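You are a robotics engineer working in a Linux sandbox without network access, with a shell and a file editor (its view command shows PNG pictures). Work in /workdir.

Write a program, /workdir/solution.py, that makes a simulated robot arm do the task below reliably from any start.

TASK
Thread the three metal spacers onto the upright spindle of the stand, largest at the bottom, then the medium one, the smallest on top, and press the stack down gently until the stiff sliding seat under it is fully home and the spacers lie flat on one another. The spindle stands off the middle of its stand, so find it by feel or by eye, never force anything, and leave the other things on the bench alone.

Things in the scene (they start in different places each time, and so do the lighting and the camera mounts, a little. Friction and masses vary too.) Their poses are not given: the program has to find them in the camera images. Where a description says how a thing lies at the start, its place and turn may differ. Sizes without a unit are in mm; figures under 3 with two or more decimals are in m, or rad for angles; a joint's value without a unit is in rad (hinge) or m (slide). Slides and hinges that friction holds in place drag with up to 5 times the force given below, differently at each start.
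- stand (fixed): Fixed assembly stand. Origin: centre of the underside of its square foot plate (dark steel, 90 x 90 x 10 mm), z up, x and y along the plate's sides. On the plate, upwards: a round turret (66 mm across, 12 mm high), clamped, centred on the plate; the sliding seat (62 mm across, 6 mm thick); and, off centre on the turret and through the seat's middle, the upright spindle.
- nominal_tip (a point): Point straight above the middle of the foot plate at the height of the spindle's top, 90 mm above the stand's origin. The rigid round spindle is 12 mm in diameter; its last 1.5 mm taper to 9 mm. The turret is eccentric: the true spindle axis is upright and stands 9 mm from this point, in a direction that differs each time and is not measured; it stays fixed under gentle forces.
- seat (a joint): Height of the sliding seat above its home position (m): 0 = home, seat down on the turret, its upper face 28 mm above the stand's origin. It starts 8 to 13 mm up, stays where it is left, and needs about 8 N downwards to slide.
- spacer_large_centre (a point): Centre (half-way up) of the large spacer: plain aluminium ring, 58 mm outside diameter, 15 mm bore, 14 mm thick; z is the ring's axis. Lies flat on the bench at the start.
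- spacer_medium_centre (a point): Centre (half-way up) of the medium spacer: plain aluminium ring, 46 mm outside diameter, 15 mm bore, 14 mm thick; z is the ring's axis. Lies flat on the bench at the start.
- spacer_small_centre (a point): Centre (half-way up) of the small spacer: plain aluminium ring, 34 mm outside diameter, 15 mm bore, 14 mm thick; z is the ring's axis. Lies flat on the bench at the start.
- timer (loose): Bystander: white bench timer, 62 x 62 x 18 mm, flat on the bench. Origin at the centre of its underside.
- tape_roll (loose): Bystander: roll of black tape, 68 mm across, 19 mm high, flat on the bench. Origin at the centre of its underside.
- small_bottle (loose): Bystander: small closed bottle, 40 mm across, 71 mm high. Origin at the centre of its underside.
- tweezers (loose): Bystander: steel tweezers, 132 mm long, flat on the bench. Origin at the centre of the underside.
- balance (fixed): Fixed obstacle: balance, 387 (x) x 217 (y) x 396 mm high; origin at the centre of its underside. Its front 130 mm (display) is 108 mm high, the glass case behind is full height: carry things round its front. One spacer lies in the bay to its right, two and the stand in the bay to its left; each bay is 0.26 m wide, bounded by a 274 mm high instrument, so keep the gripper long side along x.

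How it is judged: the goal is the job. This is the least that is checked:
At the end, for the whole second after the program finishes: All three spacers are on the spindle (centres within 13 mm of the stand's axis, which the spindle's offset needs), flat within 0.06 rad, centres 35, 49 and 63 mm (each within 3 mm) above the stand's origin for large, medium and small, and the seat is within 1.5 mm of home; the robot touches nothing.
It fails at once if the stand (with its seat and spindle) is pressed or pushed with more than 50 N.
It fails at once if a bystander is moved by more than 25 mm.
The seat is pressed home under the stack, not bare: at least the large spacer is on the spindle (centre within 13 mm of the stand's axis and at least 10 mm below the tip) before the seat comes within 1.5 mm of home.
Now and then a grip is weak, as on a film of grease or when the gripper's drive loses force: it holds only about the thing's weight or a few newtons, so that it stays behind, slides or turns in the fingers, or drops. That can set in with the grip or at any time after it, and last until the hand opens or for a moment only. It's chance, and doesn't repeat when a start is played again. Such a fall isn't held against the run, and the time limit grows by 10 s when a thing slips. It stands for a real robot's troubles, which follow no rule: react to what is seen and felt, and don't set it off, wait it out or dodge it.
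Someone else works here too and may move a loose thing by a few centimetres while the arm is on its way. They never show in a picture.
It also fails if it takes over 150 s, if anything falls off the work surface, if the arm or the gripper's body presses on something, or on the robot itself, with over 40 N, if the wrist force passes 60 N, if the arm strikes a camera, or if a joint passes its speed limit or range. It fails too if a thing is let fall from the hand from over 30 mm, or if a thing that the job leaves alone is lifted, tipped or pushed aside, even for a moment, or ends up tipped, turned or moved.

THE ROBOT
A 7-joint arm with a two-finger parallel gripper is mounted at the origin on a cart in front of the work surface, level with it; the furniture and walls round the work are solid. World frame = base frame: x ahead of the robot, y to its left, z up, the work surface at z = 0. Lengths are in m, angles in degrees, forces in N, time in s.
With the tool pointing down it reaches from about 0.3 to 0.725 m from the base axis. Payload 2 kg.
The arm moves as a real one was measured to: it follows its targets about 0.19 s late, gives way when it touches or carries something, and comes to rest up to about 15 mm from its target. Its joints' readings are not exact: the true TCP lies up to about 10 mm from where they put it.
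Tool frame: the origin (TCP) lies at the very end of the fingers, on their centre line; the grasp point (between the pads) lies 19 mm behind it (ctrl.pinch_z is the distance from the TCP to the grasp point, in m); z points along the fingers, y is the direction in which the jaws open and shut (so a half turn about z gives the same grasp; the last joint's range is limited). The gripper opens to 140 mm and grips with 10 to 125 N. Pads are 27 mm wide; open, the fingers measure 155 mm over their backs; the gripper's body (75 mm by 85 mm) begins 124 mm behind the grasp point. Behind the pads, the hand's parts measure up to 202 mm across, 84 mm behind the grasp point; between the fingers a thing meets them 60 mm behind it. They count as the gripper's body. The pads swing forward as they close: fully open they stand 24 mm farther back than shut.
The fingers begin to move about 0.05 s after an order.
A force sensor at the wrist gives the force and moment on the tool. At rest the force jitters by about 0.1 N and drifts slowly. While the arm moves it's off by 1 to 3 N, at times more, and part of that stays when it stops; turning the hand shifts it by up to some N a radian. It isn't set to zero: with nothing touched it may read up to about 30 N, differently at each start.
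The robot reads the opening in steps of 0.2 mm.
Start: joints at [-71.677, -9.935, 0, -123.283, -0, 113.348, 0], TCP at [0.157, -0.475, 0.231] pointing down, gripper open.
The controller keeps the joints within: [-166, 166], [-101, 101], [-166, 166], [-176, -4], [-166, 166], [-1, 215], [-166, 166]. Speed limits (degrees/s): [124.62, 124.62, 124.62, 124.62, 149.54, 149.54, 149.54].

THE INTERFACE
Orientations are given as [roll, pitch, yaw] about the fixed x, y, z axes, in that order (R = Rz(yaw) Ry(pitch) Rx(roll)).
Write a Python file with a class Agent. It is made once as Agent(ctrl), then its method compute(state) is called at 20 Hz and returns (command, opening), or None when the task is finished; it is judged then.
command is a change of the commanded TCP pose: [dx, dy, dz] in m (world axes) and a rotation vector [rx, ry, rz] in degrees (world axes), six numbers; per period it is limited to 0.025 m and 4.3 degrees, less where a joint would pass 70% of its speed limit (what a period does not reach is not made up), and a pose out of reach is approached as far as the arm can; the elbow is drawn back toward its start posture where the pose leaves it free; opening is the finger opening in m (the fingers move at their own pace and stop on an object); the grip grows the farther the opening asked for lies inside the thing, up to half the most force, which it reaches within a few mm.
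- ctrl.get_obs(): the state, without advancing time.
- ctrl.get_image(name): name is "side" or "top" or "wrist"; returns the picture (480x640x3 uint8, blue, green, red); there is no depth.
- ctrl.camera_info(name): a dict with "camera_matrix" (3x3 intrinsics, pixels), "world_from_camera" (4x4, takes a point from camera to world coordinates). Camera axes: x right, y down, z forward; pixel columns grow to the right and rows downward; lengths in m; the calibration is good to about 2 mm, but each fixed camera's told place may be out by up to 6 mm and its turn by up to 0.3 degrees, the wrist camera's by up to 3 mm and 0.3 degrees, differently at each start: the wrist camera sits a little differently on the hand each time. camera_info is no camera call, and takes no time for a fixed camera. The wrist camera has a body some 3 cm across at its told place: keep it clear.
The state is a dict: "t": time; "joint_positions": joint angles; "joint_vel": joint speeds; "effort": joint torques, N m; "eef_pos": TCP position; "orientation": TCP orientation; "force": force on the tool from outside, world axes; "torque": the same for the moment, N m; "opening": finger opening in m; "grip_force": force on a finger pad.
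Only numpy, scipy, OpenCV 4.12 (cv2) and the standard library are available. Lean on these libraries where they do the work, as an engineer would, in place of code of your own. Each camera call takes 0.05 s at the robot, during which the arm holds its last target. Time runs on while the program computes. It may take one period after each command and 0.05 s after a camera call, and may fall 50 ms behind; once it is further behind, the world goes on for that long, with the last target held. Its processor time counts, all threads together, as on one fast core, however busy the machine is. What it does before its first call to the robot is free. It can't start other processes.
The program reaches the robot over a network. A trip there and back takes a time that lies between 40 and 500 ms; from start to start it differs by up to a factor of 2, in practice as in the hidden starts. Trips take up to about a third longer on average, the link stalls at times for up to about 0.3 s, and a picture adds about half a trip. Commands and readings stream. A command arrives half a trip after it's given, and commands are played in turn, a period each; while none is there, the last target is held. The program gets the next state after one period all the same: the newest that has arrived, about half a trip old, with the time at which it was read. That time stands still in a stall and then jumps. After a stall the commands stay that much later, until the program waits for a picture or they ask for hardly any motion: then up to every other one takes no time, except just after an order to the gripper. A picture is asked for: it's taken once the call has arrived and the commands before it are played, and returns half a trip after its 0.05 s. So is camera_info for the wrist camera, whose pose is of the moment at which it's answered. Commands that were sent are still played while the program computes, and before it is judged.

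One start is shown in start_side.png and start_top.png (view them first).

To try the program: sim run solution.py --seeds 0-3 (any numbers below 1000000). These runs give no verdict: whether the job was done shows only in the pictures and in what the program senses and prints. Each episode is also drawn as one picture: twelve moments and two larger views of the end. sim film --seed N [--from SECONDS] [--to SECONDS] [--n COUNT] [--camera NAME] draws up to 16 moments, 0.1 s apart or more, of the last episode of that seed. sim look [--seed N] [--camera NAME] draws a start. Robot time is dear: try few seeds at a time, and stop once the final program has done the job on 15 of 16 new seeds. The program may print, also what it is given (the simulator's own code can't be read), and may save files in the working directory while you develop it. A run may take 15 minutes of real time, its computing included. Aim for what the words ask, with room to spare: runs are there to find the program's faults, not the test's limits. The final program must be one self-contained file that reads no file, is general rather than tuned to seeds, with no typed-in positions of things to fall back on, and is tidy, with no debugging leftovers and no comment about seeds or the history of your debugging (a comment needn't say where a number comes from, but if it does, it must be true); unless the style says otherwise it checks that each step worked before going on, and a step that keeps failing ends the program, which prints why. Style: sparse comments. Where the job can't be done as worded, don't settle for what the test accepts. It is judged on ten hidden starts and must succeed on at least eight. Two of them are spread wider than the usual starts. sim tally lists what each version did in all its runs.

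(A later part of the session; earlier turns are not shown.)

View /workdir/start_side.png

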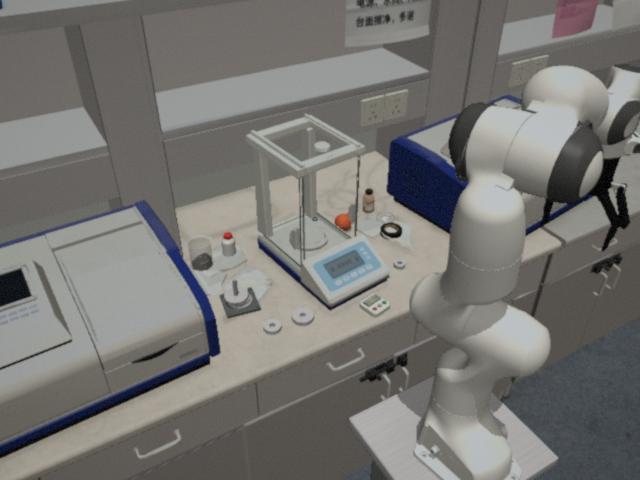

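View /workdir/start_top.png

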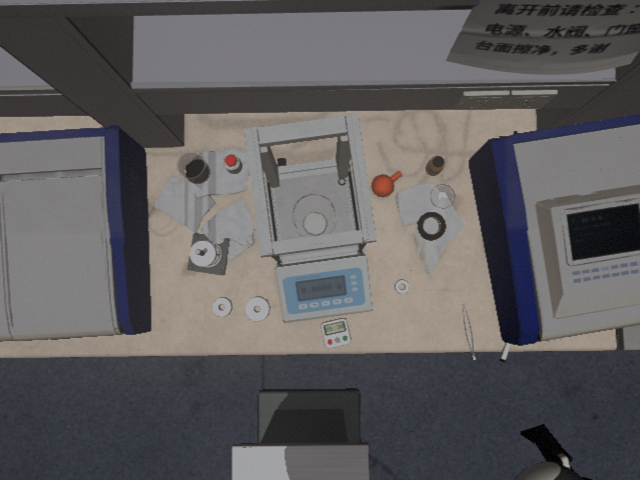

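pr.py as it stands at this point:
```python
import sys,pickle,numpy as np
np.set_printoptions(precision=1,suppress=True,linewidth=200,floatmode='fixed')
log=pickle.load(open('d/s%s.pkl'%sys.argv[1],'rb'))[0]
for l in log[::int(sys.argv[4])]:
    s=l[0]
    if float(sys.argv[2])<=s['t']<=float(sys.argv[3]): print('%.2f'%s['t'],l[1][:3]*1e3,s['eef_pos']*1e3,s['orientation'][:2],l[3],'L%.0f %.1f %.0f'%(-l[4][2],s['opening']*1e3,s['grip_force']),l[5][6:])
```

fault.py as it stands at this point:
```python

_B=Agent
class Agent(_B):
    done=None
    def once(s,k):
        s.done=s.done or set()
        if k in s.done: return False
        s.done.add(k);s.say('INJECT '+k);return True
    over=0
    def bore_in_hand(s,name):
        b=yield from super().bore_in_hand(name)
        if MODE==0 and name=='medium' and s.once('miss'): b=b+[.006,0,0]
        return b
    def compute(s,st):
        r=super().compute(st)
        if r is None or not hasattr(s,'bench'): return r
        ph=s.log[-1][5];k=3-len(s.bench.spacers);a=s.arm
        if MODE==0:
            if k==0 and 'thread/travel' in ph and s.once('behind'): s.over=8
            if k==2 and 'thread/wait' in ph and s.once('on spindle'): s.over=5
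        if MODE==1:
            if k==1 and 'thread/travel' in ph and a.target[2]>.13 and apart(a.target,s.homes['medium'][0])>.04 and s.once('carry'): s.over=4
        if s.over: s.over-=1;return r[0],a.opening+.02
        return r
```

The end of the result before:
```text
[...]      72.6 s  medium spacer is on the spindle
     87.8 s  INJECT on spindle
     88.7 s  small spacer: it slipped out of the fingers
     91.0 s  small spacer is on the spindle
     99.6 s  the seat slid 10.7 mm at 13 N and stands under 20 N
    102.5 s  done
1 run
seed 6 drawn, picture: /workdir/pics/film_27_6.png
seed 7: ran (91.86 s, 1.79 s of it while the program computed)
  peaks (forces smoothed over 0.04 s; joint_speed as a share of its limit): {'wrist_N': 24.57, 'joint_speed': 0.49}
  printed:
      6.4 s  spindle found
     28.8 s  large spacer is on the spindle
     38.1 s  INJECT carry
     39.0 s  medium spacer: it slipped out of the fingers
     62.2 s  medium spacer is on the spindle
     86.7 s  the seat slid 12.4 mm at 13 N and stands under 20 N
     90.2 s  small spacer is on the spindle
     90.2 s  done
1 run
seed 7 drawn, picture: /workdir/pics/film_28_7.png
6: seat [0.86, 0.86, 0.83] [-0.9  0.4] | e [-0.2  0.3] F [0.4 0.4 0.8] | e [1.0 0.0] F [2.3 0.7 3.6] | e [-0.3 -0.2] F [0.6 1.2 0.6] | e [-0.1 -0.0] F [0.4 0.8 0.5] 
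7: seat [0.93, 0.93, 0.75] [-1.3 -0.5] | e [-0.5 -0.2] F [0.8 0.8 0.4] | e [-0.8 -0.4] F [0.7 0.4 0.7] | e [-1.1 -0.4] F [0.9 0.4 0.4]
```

```bash
cd /workdir; sed -i "s/^        if s.over:/        if MODE==2 and k==0 and 'thread\/travel' in ph and apart(a.target,s.tip)<.02 and s.once('near'): s.over=4\n&/" fault.py; sh gof.sh 8-9 2; sed -n '/^class Agent/,$p' solution.py
```

```text
seed 8: ran (108.92 s, 2.67 s of it while the program computed)
  peaks (forces smoothed over 0.04 s; joint_speed as a share of its limit): {'wrist_N': 31.51, 'joint_speed': 0.58}; upsets: ['spacer_large was moved 16 mm at 8.2 s']
  printed:
      6.0 s  spindle found
     19.2 s  INJECT near
     20.0 s  large spacer: it slipped out of the fingers
     52.7 s  large spacer: the fingers have no firm hold on it
     79.2 s  large spacer: the fingers have no firm hold on it
    105.5 s  large spacer: the fingers have no firm hold on it
    107.2 s  stopped: the large spacer is not on the spindle after 4 attempts
seed 9: ran (115.35 s, 1.81 s of it while the program computed)
  peaks (forces smoothed over 0.04 s; joint_speed as a share of its limit): {'wrist_N': 10.19, 'joint_speed': 0.51}; upsets: ['spacer_large was moved 22 mm at 9.3 s']
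  printed:
      6.3 s  spindle found
     19.1 s  large spacer: it slipped out of the fingers
     32.1 s  INJECT near
     33.0 s  large spacer: it slipped out of the fingers
     34.7 s  large spacer is on the spindle
     44.6 s  medium spacer: it slipped out of the fingers
     65.4 s  medium spacer: it did not come to rest at the height of the stack
     68.2 s  medium spacer is on the spindle
     91.1 s  small spacer: it did not come to rest at the height of the stack
     93.7 s  small spacer is on the spindle
    102.3 s  pressing: the fingers have no firm hold on it
    112.0 s  pressing: the fingers have no firm hold on it
    113.5 s  stopped: the seat does not go home under 44 N
2 run
seed 9 drawn, picture: /workdir/pics/film_30_9.png
class Agent:
    def __init__(self, ctrl):
        self.ctrl = ctrl
        self.arm = Arm(ctrl)
        self.felt_less_seen = None  # the bench's height by touch less that by the wrist camera
        self.homes = {}
        self.seat_travel, self.seat_home = 0.0, False
        self.job = self.run()

    def compute(self, state):
        self.arm.sense(state)
        try:
            return next(self.job, None)
        except (Failure, Retry) as reason:
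            self.say(f"stopped: {reason}")
            return None

    def say(self, text):
        print(f"{self.arm.state['t']:5.1f} s  {text}")

    def overhead(self):
        info = self.ctrl.camera_info("top")
        return View(self.ctrl.get_image("top"), info["camera_matrix"], info["world_from_camera"])

    def run(self):
        self.bench = Bench(self.overhead(), self.arm.camera_mount[:3, 3])
        yield from self.find_spindle()
        for name in SPACERS:
            yield from self.stack(name)
        for _ in range(2):
            if not self.seat_home:
                yield from self.press_again()
        if not self.seat_home:
            raise Failure(f"the seat does not go home under {PRESS_LIMIT:.0f} N")
        self.say("done")

    def travel(self, goal):
        arm = self.arm
        start = arm.raised(max(arm.target[2], TRAVEL_HEIGHT))
        above = np.concatenate([goal[:2], [max(goal[2], TRAVEL_HEIGHT)], goal[3:]])
        yield from arm.move(start, *self.bench.route(start, above, arm.opening), goal)

    def find_spindle(self):
        arm, bench = self.arm, self.bench
        self.stand_yaw, lean = bench.choose_stand_attitude()
        arm.opening = 0.09
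        for attempt in range(ATTEMPTS):
            yield from self.travel(np.array([*bench.stand[:2], 0.12 + 0.015 * attempt, self.stand_yaw, lean]))
            yield from arm.wait(0.4)
            view = yield from arm.look()
            seat = find_seat(view, bench.stand)
            tip = find_tip(view, seat.centre + (TIP_HEIGHT - TAPER - SEAT_START) * UP)
            if seat.support > CLEAR and tip.support > FAINT and apart(tip.centre, seat.centre) < 0.004:
                self.tip = np.append((0.7 * tip.centre + 0.3 * seat.centre)[:2], tip.centre[2] + TAPER)
                self.stack_top = seat.centre[2]
                bench.register(self.tip)
                self.say("spindle found")
                return
        raise Failure("the wrist camera does not find the spindle")

    def stack(self, name):
        arm, bench = self.arm, self.bench
        lost = False
        for attempt in range(ATTEMPTS):
            felt = False
            try:
                clear = yield from self.approach(name, lost)
                self.homes.setdefault(name, (bench.spacers[name].copy(), arm.target[3:].copy()))
                yield from self.grasp(name, by_touch=attempt or not clear or self.felt_less_seen is None)
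                yield from self.thread(name)
                felt = True
                if name == "small":
                    yield from self.press()
            except Retry as reason:
                self.say(f"{name} spacer: {reason}")
                lost = isinstance(reason, Dropped)
                if lost:
                    bench.spacers[name] = np.append(arm.pos[:2], THICK)
            at_stand = apart(arm.target, self.tip) < 0.02
            yield from self.let_go(name)
            if at_stand:
                view = yield from arm.look()
                face = np.append(self.tip[:2], self.stack_top + THICK)
                if threaded_support(view, SPACERS[name], face) > CLEAR + (0 if felt else 0.1):
                    self.stack_top += THICK
                    del bench.spacers[name]
                    self.say(f"{name} spacer is on the spindle")
                    return
        raise Failure(f"the {name} spacer is not on the spindle after {ATTEMPTS} attempts")

    def approach(self, name, lost):
        """End with the open fingers just above the spacer; returns whether it was seen clearly."""
        arm, bench, radius = self.arm, self.bench, SPACERS[name]
        arm.opening = 2 * (radius + JAW_GAP)
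        planned, close, covered = None, False, False
        for _ in range(6):
            place = bench.spacers[name]
            if planned is None or apart(place, planned) > 0.012:
                planned, grasp = place, bench.choose_grasp(name, arm.target[3])
            hover = np.array([*place[:2], place[2] + 0.018 if close else TRAVEL_HEIGHT, *grasp])
            if apart(arm.target, hover) > 0.015 or norm(arm.target[3:] - grasp) > 1:
                yield from self.travel(hover)
            else:
                yield from arm.move(arm.pose_at([*place[:2], max(arm.target[2], hover[2])]), hover, speed=0.2)
            view = yield from arm.look()
            seen = find_spacer(view, radius, place, 0.06 if close else 0.11, (0, 0.012), bench.off_stand)
            moved = apart(seen.centre, place)
            if seen.support > CLEAR or (seen.support > FAINT and moved < 0.02 and not lost):
                bench.spacers[name], lost = seen.centre, False
                if close and moved < 0.008:
                    return seen.support > CLEAR
                close = True
            elif covered and close:
                return False
            elif covered or close:
                close = not close
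            else:
                yield from self.search_overhead(name)
                covered, lost = apart(bench.spacers[name], place) < 0.012, False
        raise Retry("the cameras do not find it at rest")

    def search_overhead(self, name):
        arm = self.arm
        out_of_view = 0.34 * arm.target[:2] / norm(arm.target[:2])
        yield from self.travel(arm.pose_at([*out_of_view, TRAVEL_HEIGHT + 0.03]))
        yield from arm.wait(0.3)
        self.bench.find_spacers(self.overhead(), [name])

    def grasp(self, name, by_touch):
        arm, place, width = self.arm, self.bench.spacers[name], 2 * SPACERS[name]
        yield from arm.move(arm.pose_at([*place[:2], arm.target[2]]), speed=0.05, precise=True)
        yield from arm.settle(0.004, 0.008)
        arm.tare()
        ground = place[2] - THICK + PAD_HALF_WIDTH * abs(np.sin(np.radians(arm.target[4])))
        if by_touch:
            expected = ground - pad_setback(arm.opening)
            if not (yield from arm.feel_down(expected + 0.003)):
                raise Retry("the fingers did not find the bench")
            if arm.pos[2] > expected + 0.011:
                raise Retry("the fingers came down on something")
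            self.felt_less_seen = arm.pos[2] - expected
        yield from arm.move(arm.raised(ground + self.felt_less_seen - pad_setback(width) + 0.0025),
                            speed=0.04, precise=True)
        yield from arm.wait(0.5)
        yield from arm.settle(0.003, 0.0015, seconds=2.5)
        if arm.pos[2] > arm.target[2] + 0.005:
            raise Retry("the fingers came down on something")
        yield from self.close_on(width)
        self.face_in_hand = (place[2] - arm.pos[2]) * UP

    def close_on(self, width):
        arm = self.arm

        def firm():
            return arm.state["grip_force"] > 30 and -0.009 < arm.state["opening"] - width < 0.002
        for _ in range(2):
            while arm.opening > width - 0.015:
                arm.opening -= 0.004
                yield from arm.step()
            if (yield from arm.wait(1.5, firm)):
                arm.held_width = width
                return
            arm.opening = width + 2 * JAW_GAP
            yield from arm.wait(0.6)
        raise Retry("the fingers have no firm hold on it")

    def thread(self, name):
        arm = self.arm
        hover = self.tip + 0.012 * UP
        yield from self.travel(np.array([*hover + 0.008 * UP, self.stand_yaw, arm.target[4]]))
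        for nudge in 0.003 * np.array([(0, 0), (0, 0), (0, 1), (0, -1), (1, 0), (-1, 0)]):
            bore = yield from self.bore_in_hand(name)
            yield from arm.move(arm.pose_at(hover + [*nudge, 0] - bore), speed=0.05, precise=True)
            yield from arm.settle(0.0009)
            arm.tare()
            entered = self.tip[2] - bore[2] - 0.006
            yield from arm.lower(entered - 0.008, 0.02, guided=True)
            yield from arm.wait(1.5, lambda: arm.borne() or arm.pos[2] < entered)
            if not arm.borne() or arm.pos[2] < entered:
                break
            self.say(f"{name} spacer met the spindle's tip")
            yield from arm.move(arm.raised(hover[2] - bore[2]), speed=0.06, precise=True)
        else:
            yield from self.put_back(name)
            raise Retry("its bore does not find the spindle")
        landed = yield from arm.feel_down(self.stack_top - bore[2], guided=True)
        if not landed or abs(arm.pos[2] + bore[2] - self.stack_top) > 0.007:
            raise Dropped("it did not come to rest at the height of the stack")

    def bore_in_hand(self, name):
        """The way from the TCP to the lower mouth of the held spacer's bore."""
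        arm = self.arm
        view = yield from arm.look()
        seen = find_spacer(view, SPACERS[name], arm.pos + self.face_in_hand, 0.015, (0, -0.006))
        if seen.support < 0.35 or seen.tilt > 7:
            yield from self.put_back(name)
            raise Retry("it sits askew in the fingers")
        return (attitude(arm.target) * arm.rot.inv()).apply(seen.centre - THICK * UP - arm.pos)

    def put_back(self, name):
        arm, (place, grasp) = self.arm, self.homes[name]
        self.bench.spacers[name] = place
        yield from self.travel(np.array([*place + 0.02 * UP, *grasp]))
        yield from arm.settle(0.004)
        arm.tare()
        yield from arm.feel_down(place[2] - THICK + 0.008)

    def let_go(self, name):
        arm = self.arm
        arm.held_width = None
        if arm.touching:
            arm.target[2] = arm.pos[2]
            yield from arm.wait(0.3)
        arm.opening = 2 * (SPACERS[name] + JAW_GAP)
        yield from arm.wait(0.4)
        arm.touching = False
        yield from arm.move(arm.raised(max(self.tip[2] + 0.025, arm.target[2])), speed=0.1, precise=True)

    def press(self):
        """Raise the force until the seat has slid and met its stop, or up to the limit."""
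        arm = self.arm
        arm.held_width = None
        loads = deque([0.0], maxlen=LAG + 4)
        start = level = arm.pos[2] + YIELD * arm.force[2]
        sliding_force, still, at_limit = 0, 0, 0
        for _ in range(round(15 / PERIOD)):
            coming = norm(arm.force) + max(0, loads[-1] - loads[0])
            loads.append(loads[-1] + min(8 * PERIOD, 0.1 * (PRESS_LIMIT - coming)))
            arm.load = -loads[-1] * UP
            arm.give_way()
            yield from arm.step()
            still += 1
            at_limit += norm(arm.force) > PRESS_LIMIT - 1
            height = arm.pos[2] + YIELD * arm.force[2]
            if height < level - 0.0005:
                level, sliding_force, still, at_limit = height, max(sliding_force, arm.force[2]), 0, 0
            if at_limit > 20 or (start - level > 0.0065 and still > 10 and arm.force[2] > sliding_force + 7):
                break
        self.seat_travel += start - level
        self.stack_top -= start - level
        self.seat_home = still > 10 and self.seat_travel > (0.002 if at_limit > 20 else 0.0065)
        self.say(f"the seat slid {1000 * (start - level):.1f} mm at {sliding_force:.0f} N"
                 f" and stands under {arm.force[2]:.0f} N")
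        for load, z in np.linspace([loads[-1], arm.target[2]], [0, level - 0.002], 20):
            arm.load, arm.target[2] = -load * UP, z
            yield from arm.step()

    def press_again(self):
        """Take hold of the top spacer where it lies on the stack, and press."""
        arm, width = self.arm, 2 * SPACERS["small"]
        arm.target[:2] = self.tip[:2]
        yield from arm.settle(0.002)
        arm.tare()
        height = self.stack_top - self.face_in_hand[2]
        yield from arm.move(arm.raised(height), speed=0.05, precise=True)
        yield from arm.wait(0.5)
        yield from arm.settle(0.0015, 0.0015)
        try:
            yield from self.close_on(width)
            yield from arm.feel_down(height, guided=True)
            yield from self.press()
        except Retry as reason:
            self.say(f"pressing: {reason}")
        yield from self.let_go("small")
        yield from arm.wait(0.5)
```

```bash
cd /workdir; python3 an.py 8 19 56 | awk '!s[$1]++ || /approach R/'; cp m1.png m2.png; python3 an.py 9 | grep -v threaded_| awk '!s[$1]++'; python3 pr.py 9 16 19.3 2;  python3 pr.py 9 42 44.8 2
```

View /workdir/m2.png

View /workdir/m1.png

View /workdir/m0.png

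```text
19.0 thread/travel/move; 19.6 thread/bore_in_hand/bore_in_hand/look/wait; 20.0 let_go/wait; 20.4 let_go/move; 20.5 look/wait; 21.0 approach/travel/move; 23.4 approach/look/wait; 23.9 approach/search_overhead/travel/move; 25.9 approach/search_overhead/wait; 26.1 approach/travel/move; 28.6 approach/look/wait; 29.1 approach/search_overhead/travel/move; 31.8 approach/search_overhead/wait; 32.0 approach/travel/move; 34.6 approach/look/wait; 35.1 approach/move; 36.7 approach/look/wait; 37.3 grasp/move; 38.2 grasp/settle/wait; 42.2 grasp/feel_down/lower; 44.1 grasp/move; 44.6 grasp/wait; 45.1 grasp/settle/wait; 47.6 grasp/close_on; 48.1 grasp/close_on/wait; 50.1 grasp/close_on; 50.6 grasp/close_on/wait; 52.7 let_go/wait; 53.0 let_go/move; 54.4 approach/move; 54.9 approach/look/wait; 55.4 approach/search_overhead/travel/move; 
4 21.8 threaded_support R28.2 [584.7 187.6  53.6] -> [583.8 184.4  54. ] 0.0 0.49 tcp [587.  185.6 114.2]
5 24.5 approach R28.2 [608.3 169.9  14. ] -> [606.7 170.   19.3] 0.8 0.24 tcp [579.7 182.8 133.2]
5 24.5 approach R28.2 [599.9 211.7  26. ] -> [599.  210.9  28.7] 0.5 0.27 tcp [579.7 182.8 133.2]
5 24.5 approach R28.2 [603.4 212.3  14. ] -> [604.4 211.7  14.2] 0.0 0.21 tcp [579.7 182.8 133.2]
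7 29.7 approach R28.2 [681.7 322.1  14. ] -> [681.6 321.2  16.2] 4.1 0.21 tcp [680.5 315.5 135.2]
7 29.7 approach R28.2 [679.9 318.5  26. ] -> [680.8 318.   28.3] 4.8 0.24 tcp [680.5 315.5 135.2]
7 29.7 approach R28.2 [683.1 322.2  14. ] -> [681.8 321.9  14.3] 0.0 0.19 tcp [680.5 315.5 135.2]
9 35.7 approach R28.2 [683.2 325.6  14. ] -> [682.1 322.8  21.7] 2.5 0.23 tcp [672.6 316.7 135.2]
9 35.7 approach R28.2 [680.3 318.8  26. ] -> [679.2 316.2  33.6] 3.0 0.22 tcp [672.6 316.7 135.2]
9 35.7 approach R28.2 [683.3 325.2  14. ] -> [683.5 325.8  14.9] 0.0 0.20 tcp [672.6 316.7 135.2]
10 37.9 approach R28.2 [681.2 324.6  14. ] -> [680.8 324.7  14.2] 3.2 0.29 tcp [680.3 316.9  35.9]
10 37.9 approach R28.2 [679.9 319.4  26. ] -> [680.7 323.3  18.2] 6.3 0.32 tcp [680.3 316.9  35.9]
10 37.9 approach R28.2 [681.5 325.2  14. ] -> [680.9 324.8  14.2] 0.0 0.26 tcp [680.3 316.9  35.9]
11 55.9 approach R28.2 [688.2 320.6  14. ] -> [686.6 319.4  19.3] 6.3 0.23 tcp [682.5 318.  114.3]
11 55.9 approach R28.2 [686.5 317.8  26. ] -> [685.8 315.8  32.3] 8.5 0.25 tcp [682.5 318.  114.3]
11 55.9 approach R28.2 [688.7 321.6  14. ] -> [687.8 321.9  14.4] 0.0 0.15 tcp [682.5 318.  114.3]
0.2 find_spindle/travel/move; 4.8 find_spindle/wait; 5.2 find_spindle/look/wait; 5.7 approach/travel/move; 9.3 approach/look/wait; 9.8 approach/travel/move; 11.4 approach/look/wait; 12.0 grasp/move; 12.9 grasp/settle/wait; 14.2 grasp/feel_down/lower; 16.2 grasp/move; 16.7 grasp/wait; 17.3 grasp/settle/wait; 17.5 grasp/close_on; 17.9 grasp/close_on/wait; 18.2 thread/travel/move; 19.1 let_go/wait; 19.5 let_go/move; 19.6 approach/travel/move; 20.3 approach/look/wait; 20.8 approach/move; 22.5 approach/look/wait; 23.0 grasp/move; 23.8 grasp/settle/wait; 25.1 grasp/feel_down/lower; 27.2 grasp/move; 27.7 grasp/wait; 28.2 grasp/settle/wait; 28.5 grasp/close_on; 28.9 grasp/close_on/wait; 29.3 thread/travel/move; 32.5 thread/bore_in_hand/bore_in_hand/look/wait; 33.0 let_go/wait; 33.4 let_go/move; 33.6 look/wait; 34.0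 approach/travel/move; 36.2 approach/look/wait; 36.7 approach/move; 38.5 approach/look/wait; 39.0 grasp/move; 39.8 grasp/settle/wait; 41.1 grasp/move; 42.1 grasp/wait; 42.6 grasp/settle/wait; 42.9 grasp/close_on; 43.3 grasp/close_on/wait; 43.7 thread/travel/move; 44.6 let_go/wait; 45.0 let_go/move; 45.2 approach/travel/move; 45.9 approach/look/wait; 46.4 approach/move; 48.1 approach/look/wait; 48.6 grasp/move; 49.3 grasp/settle/wait; 50.7 grasp/feel_down/lower; 52.7 grasp/move; 53.1 grasp/wait; 53.6 grasp/settle/wait; 54.0 grasp/close_on; 54.4 grasp/close_on/wait; 54.8 thread/travel/move; 56.6 thread/bore_in_hand/bore_in_hand/look/wait; 57.1 thread/move; 58.2 thread/settle/wait; 60.4 thread/lower; 61.8 thread/wait; 62.0 thread/feel_down/lower; 65.4 let_go/wait; 66.1 let_go/move; 67.1 look/wait; 67.6 approach/travel/move; 69.3 approach/look/wait; 69.9 approach/travel/move; 73.3 approach/look/wait; 73.9 approach/move; 75.0 approach/look/wait; 75.5 grasp/move; 76.4 grasp/settle/wait; 77.7 grasp/move; 78.5 grasp/wait; 79.0 grasp/settle/wait; 79.4 grasp/close_on; 79.8 grasp/close_on/wait; 80.2 thread/travel/move; 83.0 thread/bore_in_hand/bore_in_hand/look/wait; 83.4 thread/move; 84.3 thread/settle/wait; 86.2 thread/lower; 87.5 thread/wait; 87.9 thread/feel_down/lower; 91.1 let_go/wait; 91.8 let_go/move; 92.5 look/wait; 93.0 press_again/settle/wait; 95.3 press_again/move; 96.3 press_again/wait; 96.8 press_again/settle/wait; 97.2 press_again/close_on; 97.7 press_again/close_on/wait; 99.7 press_again/close_on; 100.2 press_again/close_on/wait; 102.3 press_again/let_go/wait; 102.7 press_again/let_go/move; 103.3 press_again/wait; 103.7 press_again/settle/wait; 104.7 press_again/move; 105.6 press_again/wait; 106.2 press_again/settle/wait; 107.0 press_again/close_on; 107.4 press_again/close_on/wait; 109.5 press_again/close_on; 109.9 press_again/close_on/wait; 112.0 press_again/let_go/wait; 112.4 press_again/let_go/move; 112.9 press_again/wait; 113.5 ; 
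1 6.3 find_spindle R30.6 [668.  176.2  38.5] -> [668.  177.9  45.6] 0.0 0.76 tcp [662.4 182.4 116.8]
2 10.4 approach R28.2 [ 535.  -351.1   14. ] -> [ 534.5 -351.2   16.5] 0.9 0.76 tcp [ 561.7 -336.7  136.2]
3 12.6 approach R28.2 [ 534.6 -349.2   16.9] -> [ 533.6 -349.7   15.8] 1.6 0.86 tcp [ 531.8 -352.    34.8]
4 21.4 approach R28.2 [ 538.9 -353.5   14. ] -> [ 538.6 -352.9   16.9] 0.9 0.75 tcp [ 536.2 -348.9  135.8]
5 23.5 approach R28.2 [ 538.7 -350.8   17.5] -> [ 538.1 -350.7   15.8] 1.5 0.77 tcp [ 537.  -349.6   36.5]
7 37.4 approach R22.2 [511.5 109.4  14. ] -> [510.9 110.4  16.2] 1.6 0.77 tcp [516.5 109.2 136.5]
8 39.6 approach R22.2 [509.  112.5  16.8] -> [508.6 112.   15.2] 0.9 0.87 tcp [508.7 108.8  36.1]
9 47.0 approach R22.2 [514.3 109.9  14. ] -> [513.3 110.2  15.3] 1.5 0.82 tcp [514.1 109.1 135. ]
10 49.1 approach R22.2 [512.4 112.3  15.3] -> [511.6 111.9  14.9] 1.2 0.85 tcp [510.9 109.4  34.5]
11 58.0 bore_in_hand R22.2 [667.8 180.9 126.3] -> [667.6 180.8 126.7] 1.4 0.80 tcp [664.8 180.9 116.3]
13 70.5 approach R16.3 [450.  250.9  14. ] -> [447.7 250.2  10.6] 0.5 0.94 tcp [522.1 201.3 136.2]
14 74.5 approach R16.3 [440.7 255.1  10.7] -> [440.2 253.6  15.1] 1.1 0.93 tcp [445.6 249.6  29.6]
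15 76.2 approach R16.3 [440.2 252.6  15.4] -> [440.3 253.5  15.1] 0.9 0.86 tcp [444.5 255.3  32.6]
16 84.1 bore_in_hand R16.3 [668.3 177.4 125.4] -> [668.2 177.3 124.8] 0.1 0.73 tcp [665.3 177.4 116.8]
16.03 [ 533.6 -349.6  -10.0] [ 532.9 -350.0   -1.7] [-179.9   -0.0] [-1.1  0.4  1.0] L-0 78.1 0 grasp/feel_down/lower
16.17 [ 533.6 -349.6  -10.8] [ 533.3 -350.2   -1.8] [-179.9   -0.0] [-0.9  0.7  1.4] L-0 78.1 1 grasp/feel_down/lower
16.23 [ 533.6 -349.6  -10.6] [ 533.4 -350.1   -1.9] [-179.9   -0.0] [-1.8  1.4  3.0] L-0 78.1 2 grasp/move
16.36 [ 533.6 -349.6   -7.2] [ 533.3 -350.2   -1.9] [-179.9   -0.0] [-2.1  1.1  3.6] L-0 78.1 1 grasp/move
16.46 [ 533.6 -349.6   -3.2] [ 533.4 -350.2   -1.9] [-180.0   -0.0] [-2.4  1.2  4.2] L-0 78.1 3 grasp/move
16.56 [ 533.6 -349.6    0.8] [ 533.3 -350.2   -1.9] [-179.9   -0.0] [-2.5  1.5  4.8] L-0 78.1 2 grasp/move
16.66 [ 533.6 -349.6    3.4] [ 533.4 -350.1   -2.0] [-179.9   -0.0] [-2.5  1.5  5.2] L-0 78.1 4 grasp/move
16.72 [ 533.6 -349.6    3.6] [ 533.4 -350.2   -2.0] [-180.0   -0.0] [-2.8  1.5  6.1] L-0 78.1 3 grasp/wait
16.82 [ 533.6 -349.6    3.6] [ 533.3 -350.1   -2.0] [-179.9    0.0] [-2.5  1.4  5.8] L-0 78.1 3 grasp/wait
16.96 [ 533.6 -349.6    3.6] [ 533.1 -350.2   -1.6] [-180.0   -0.0] [-1.3  0.4  3.0] L-0 78.1 0 grasp/wait
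17.07 [ 533.6 -349.6    3.6] [ 532.4 -349.7   -1.5] [179.9   0.0] [-0.5 -0.3  0.2] L-0 78.1 0 grasp/wait
17.09 [ 533.6 -349.6    3.6] [ 532.5 -349.4   -1.4] [179.8   0.0] [-0.2 -0.2 -0.3] L-0 78.1 0 grasp/wait
17.26 [ 533.6 -349.6    3.6] [ 533.8 -349.8    1.8] [179.9  -0.0] [-0.2 -0.0 -0.2] L-0 78.1 0 grasp/settle/wait
17.36 [ 533.6 -349.6    3.6] [ 534.6 -349.9    3.0] [-180.0   -0.1] [-0.3 -0.0 -0.2] L-0 78.1 0 grasp/settle/wait
17.44 [ 533.6 -349.6    3.6] [ 534.9 -350.2    3.4] [-179.9   -0.1] [-0.1 -0.1 -0.1] L-0 78.1 0 grasp/settle/wait
17.56 [ 533.6 -349.6    3.6] [ 535.2 -350.1    3.6] [-179.9   -0.1] [-0.2  0.0  0.1] L-0 78.1 0 grasp/close_on
17.66 [ 533.6 -349.6    3.6] [ 535.2 -350.3    3.6] [-180.0   -0.1] [-0.3 -0.0  0.0] L-0 78.1 0 grasp/close_on
17.67 [ 533.6 -349.6    3.6] [ 535.3 -350.3    3.6] [-180.0   -0.1] [-0.4 -0.2  0.1] L-0 78.1 0 grasp/close_on
17.77 [ 533.6 -349.6    3.6] [ 535.4 -350.0    3.5] [-179.9   -0.1] [-0.3 -0.0  0.1] L-0 78.1 0 grasp/close_on
17.91 [ 533.6 -349.6    3.6] [ 535.3 -350.2    3.6] [-179.9   -0.1] [-0.1  0.2  0.1] L-0 78.1 0 grasp/close_on/wait
18.01 [ 533.6 -349.6    3.6] [ 535.0 -350.5    3.6] [-180.0   -0.1] [-0.3 -0.1  0.0] L-0 71.8 0 grasp/close_on/wait
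18.12 [ 533.6 -349.6    3.6] [ 534.9 -350.3    3.8] [-179.9   -0.1] [-0.5 -0.0  0.4] L-0 62.5 0 grasp/close_on/wait
18.23 [ 533.6 -349.6    5.6] [ 535.3 -350.8    4.6] [-179.9   -0.1] [-0.6  0.0  1.2] L-0 55.7 42 thread/travel/move
18.33 [ 533.6 -349.6   15.3] [ 534.9 -350.6    4.7] [-179.9   -0.1] [-0.6  0.2  1.3] L-0 54.2 64 thread/travel/move
18.37 [ 533.6 -349.6   32.8] [ 534.9 -350.7    4.7] [-179.9   -0.1] [-0.7  0.2  1.3] L-0 53.8 46 thread/travel/move
18.47 [ 533.6 -349.6   58.1] [ 534.9 -350.5    4.7] [-180.0   -0.1] [-0.6 -0.1  0.9] L-0 56.1 9 thread/travel/move
18.68 [ 531.7 -347.4   87.3] [ 534.3 -350.1    4.2] [180.0  -0.0] [-0.0 -0.0 -0.0] L-0 56.6 2 thread/travel/move
18.75 [ 525.8 -340.7  110.6] [ 534.0 -350.2    4.3] [-180.0   -0.0] [-0.0  0.2 -0.2] L-0 56.6 2 thread/travel/move
18.85 [ 515.6 -329.0  126.2] [ 534.0 -350.4    4.5] [-180.0   -0.0] [-0.2  0.2 -0.2] L-0 56.6 2 thread/travel/move
18.93 [ 500.8 -312.2  134.0] [ 534.6 -350.8    6.2] [-179.9   -0.1] [-0.3  0.4 -0.7] L-0 56.6 1 thread/travel/move
19.07 [ 483.9 -289.2  135.0] [ 535.9 -351.5   21.9] [-179.8   -0.1] [-0.4  0.3 -1.3] L-0 44.4 0 let_go/wait
19.16 [ 483.9 -289.2  135.0] [ 537.4 -352.5   38.1] [-179.7   -0.2] [-0.6 -0.3 -1.2] L-0 42.0 0 let_go/wait
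19.26 [ 483.9 -289.2  135.0] [ 537.8 -352.6   59.8] [-179.6   -0.2] [-0.8 -0.7 -0.6] L-0 42.0 0 let_go/wait
42.05 [508.7 112.1   3.8] [508.8 111.6  28.2] [-179.8    0.0] [-0.5  0.1  0.2] L-0 66.0 0 grasp/move
42.11 [508.7 112.1   3.8] [508.3 111.8  25.8] [-180.0    0.0] [-0.4  0.2  0.0] L-0 66.0 0 grasp/wait
42.21 [508.7 112.1   3.8] [508.3 111.5  22.3] [-179.8    0.1] [-0.3  0.4 -0.2] L-0 66.0 0 grasp/wait
42.33 [508.7 112.1   3.8] [507.6 111.7  16.7] [179.9  -0.0] [-0.3  0.3 -0.2] L-0 66.0 0 grasp/wait
42.45 [508.7 112.1   3.8] [507.2 111.5  12.3] [179.9  -0.0] [-0.1  0.2 -0.2] L-0 66.0 0 grasp/wait
42.56 [508.7 112.1   3.8] [507.6 111.7   7.8] [180.0   0.0] [-0.1  0.3 -0.4] L-0 66.0 0 grasp/wait
42.63 [508.7 112.1   3.8] [507.1 111.6   6.0] [179.9   0.0] [-0.3  0.4 -0.2] L-0 66.0 0 grasp/settle/wait
42.73 [508.7 112.1   3.8] [506.7 111.9   4.3] [179.8  -0.0] [-0.3  0.3 -0.0] L-0 66.0 0 grasp/settle/wait
42.85 [508.7 112.1   3.8] [507.1 111.9   4.3] [179.8   0.0] [-0.1  0.3 -0.2] L-0 66.0 0 grasp/settle/wait
42.92 [508.7 112.1   3.8] [507.3 112.3   4.1] [179.8   0.0] [ 0.1  0.2 -0.2] L-0 66.0 0 grasp/close_on
43.02 [508.7 112.1   3.8] [507.8 112.0   4.2] [179.9   0.0] [ 0.1  0.4 -0.1] L-0 66.0 0 grasp/close_on
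43.08 [508.7 112.1   3.8] [508.1 112.4   4.0] [179.9   0.0] [ 0.2  0.3 -0.0] L-0 66.0 0 grasp/close_on
43.23 [508.7 112.1   3.8] [508.5 112.0   4.1] [179.9   0.0] [-0.0  0.4 -0.3] L-0 66.0 0 grasp/close_on
43.33 [508.7 112.1   3.8] [508.7 112.3   3.8] [180.0   0.0] [-0.1  0.6 -0.4] L-0 66.0 0 grasp/close_on/wait
43.44 [508.7 112.1   3.8] [509.2 112.1   3.9] [180.0   0.0] [-0.0  0.4 -0.1] L-0 62.2 0 grasp/close_on/wait
43.54 [508.7 112.1   3.8] [509.2 112.2   3.7] [-180.0    0.0] [-0.2  0.3 -0.2] L-0 54.2 0 grasp/close_on/wait
43.64 [508.7 112.1   3.8] [509.5 112.0   4.0] [-180.0    0.0] [-0.5  0.1  0.2] L-0 46.2 5 grasp/close_on/wait
43.70 [508.7 112.1   9.6] [510.3 112.3   4.7] [-179.9    0.0] [0.2 0.3 0.4] L-0 42.7 50 thread/travel/move
43.80 [508.7 112.1  23.2] [510.3 111.9   4.7] [-179.9    0.0] [ 0.6  0.5 -0.0] L-0 42.0 62 thread/travel/move
43.94 [508.7 112.1  44.6] [510.0 112.1   4.4] [-179.9    0.0] [-0.1  0.4 -0.2] L-0 46.4 4 thread/travel/move
44.01 [508.2 112.9  72.8] [509.8 111.8   4.4] [-179.9    0.0] [-0.2  0.3 -0.4] L-0 46.4 4 thread/travel/move
44.15 [504.2 119.6 100.0] [509.6 112.0   4.1] [-179.9    0.0] [ 0.1  0.1 -0.3] L-0 46.4 4 thread/travel/move
44.23 [499.7 131.6 119.5] [509.6 111.9   4.1] [-180.0    0.0] [ 0.3  0.0 -0.2] L-0 46.4 4 thread/travel/move
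44.30 [501.6 146.4 131.1] [509.6 111.9   4.1] [-180.0    0.0] [ 0.1 -0.0 -0.2] L-0 46.4 4 thread/travel/move
44.41 [509.5 163.7 135.0] [510.2 112.0   5.5] [-179.8    0.0] [-0.2  0.2 -0.8] L-0 46.4 3 thread/travel/move
44.51 [525.1 180.0 135.0] [511.0 112.0  12.8] [-179.9   -0.0] [-0.4 -0.1 -1.3] L-0 44.6 3 thread/travel/move
44.59 [549.5 192.2 135.0] [512.3 111.9  25.8] [-179.9   -0.1] [-0.3 -0.3 -1.4] L-0 30.5 0 let_go/wait
44.75 [549.5 192.2 135.0] [514.9 113.2  67.3] [-179.8   -0.2] [ 0.5 -0.3 -1.5] L-0 30.0 0 let_go/wait
```

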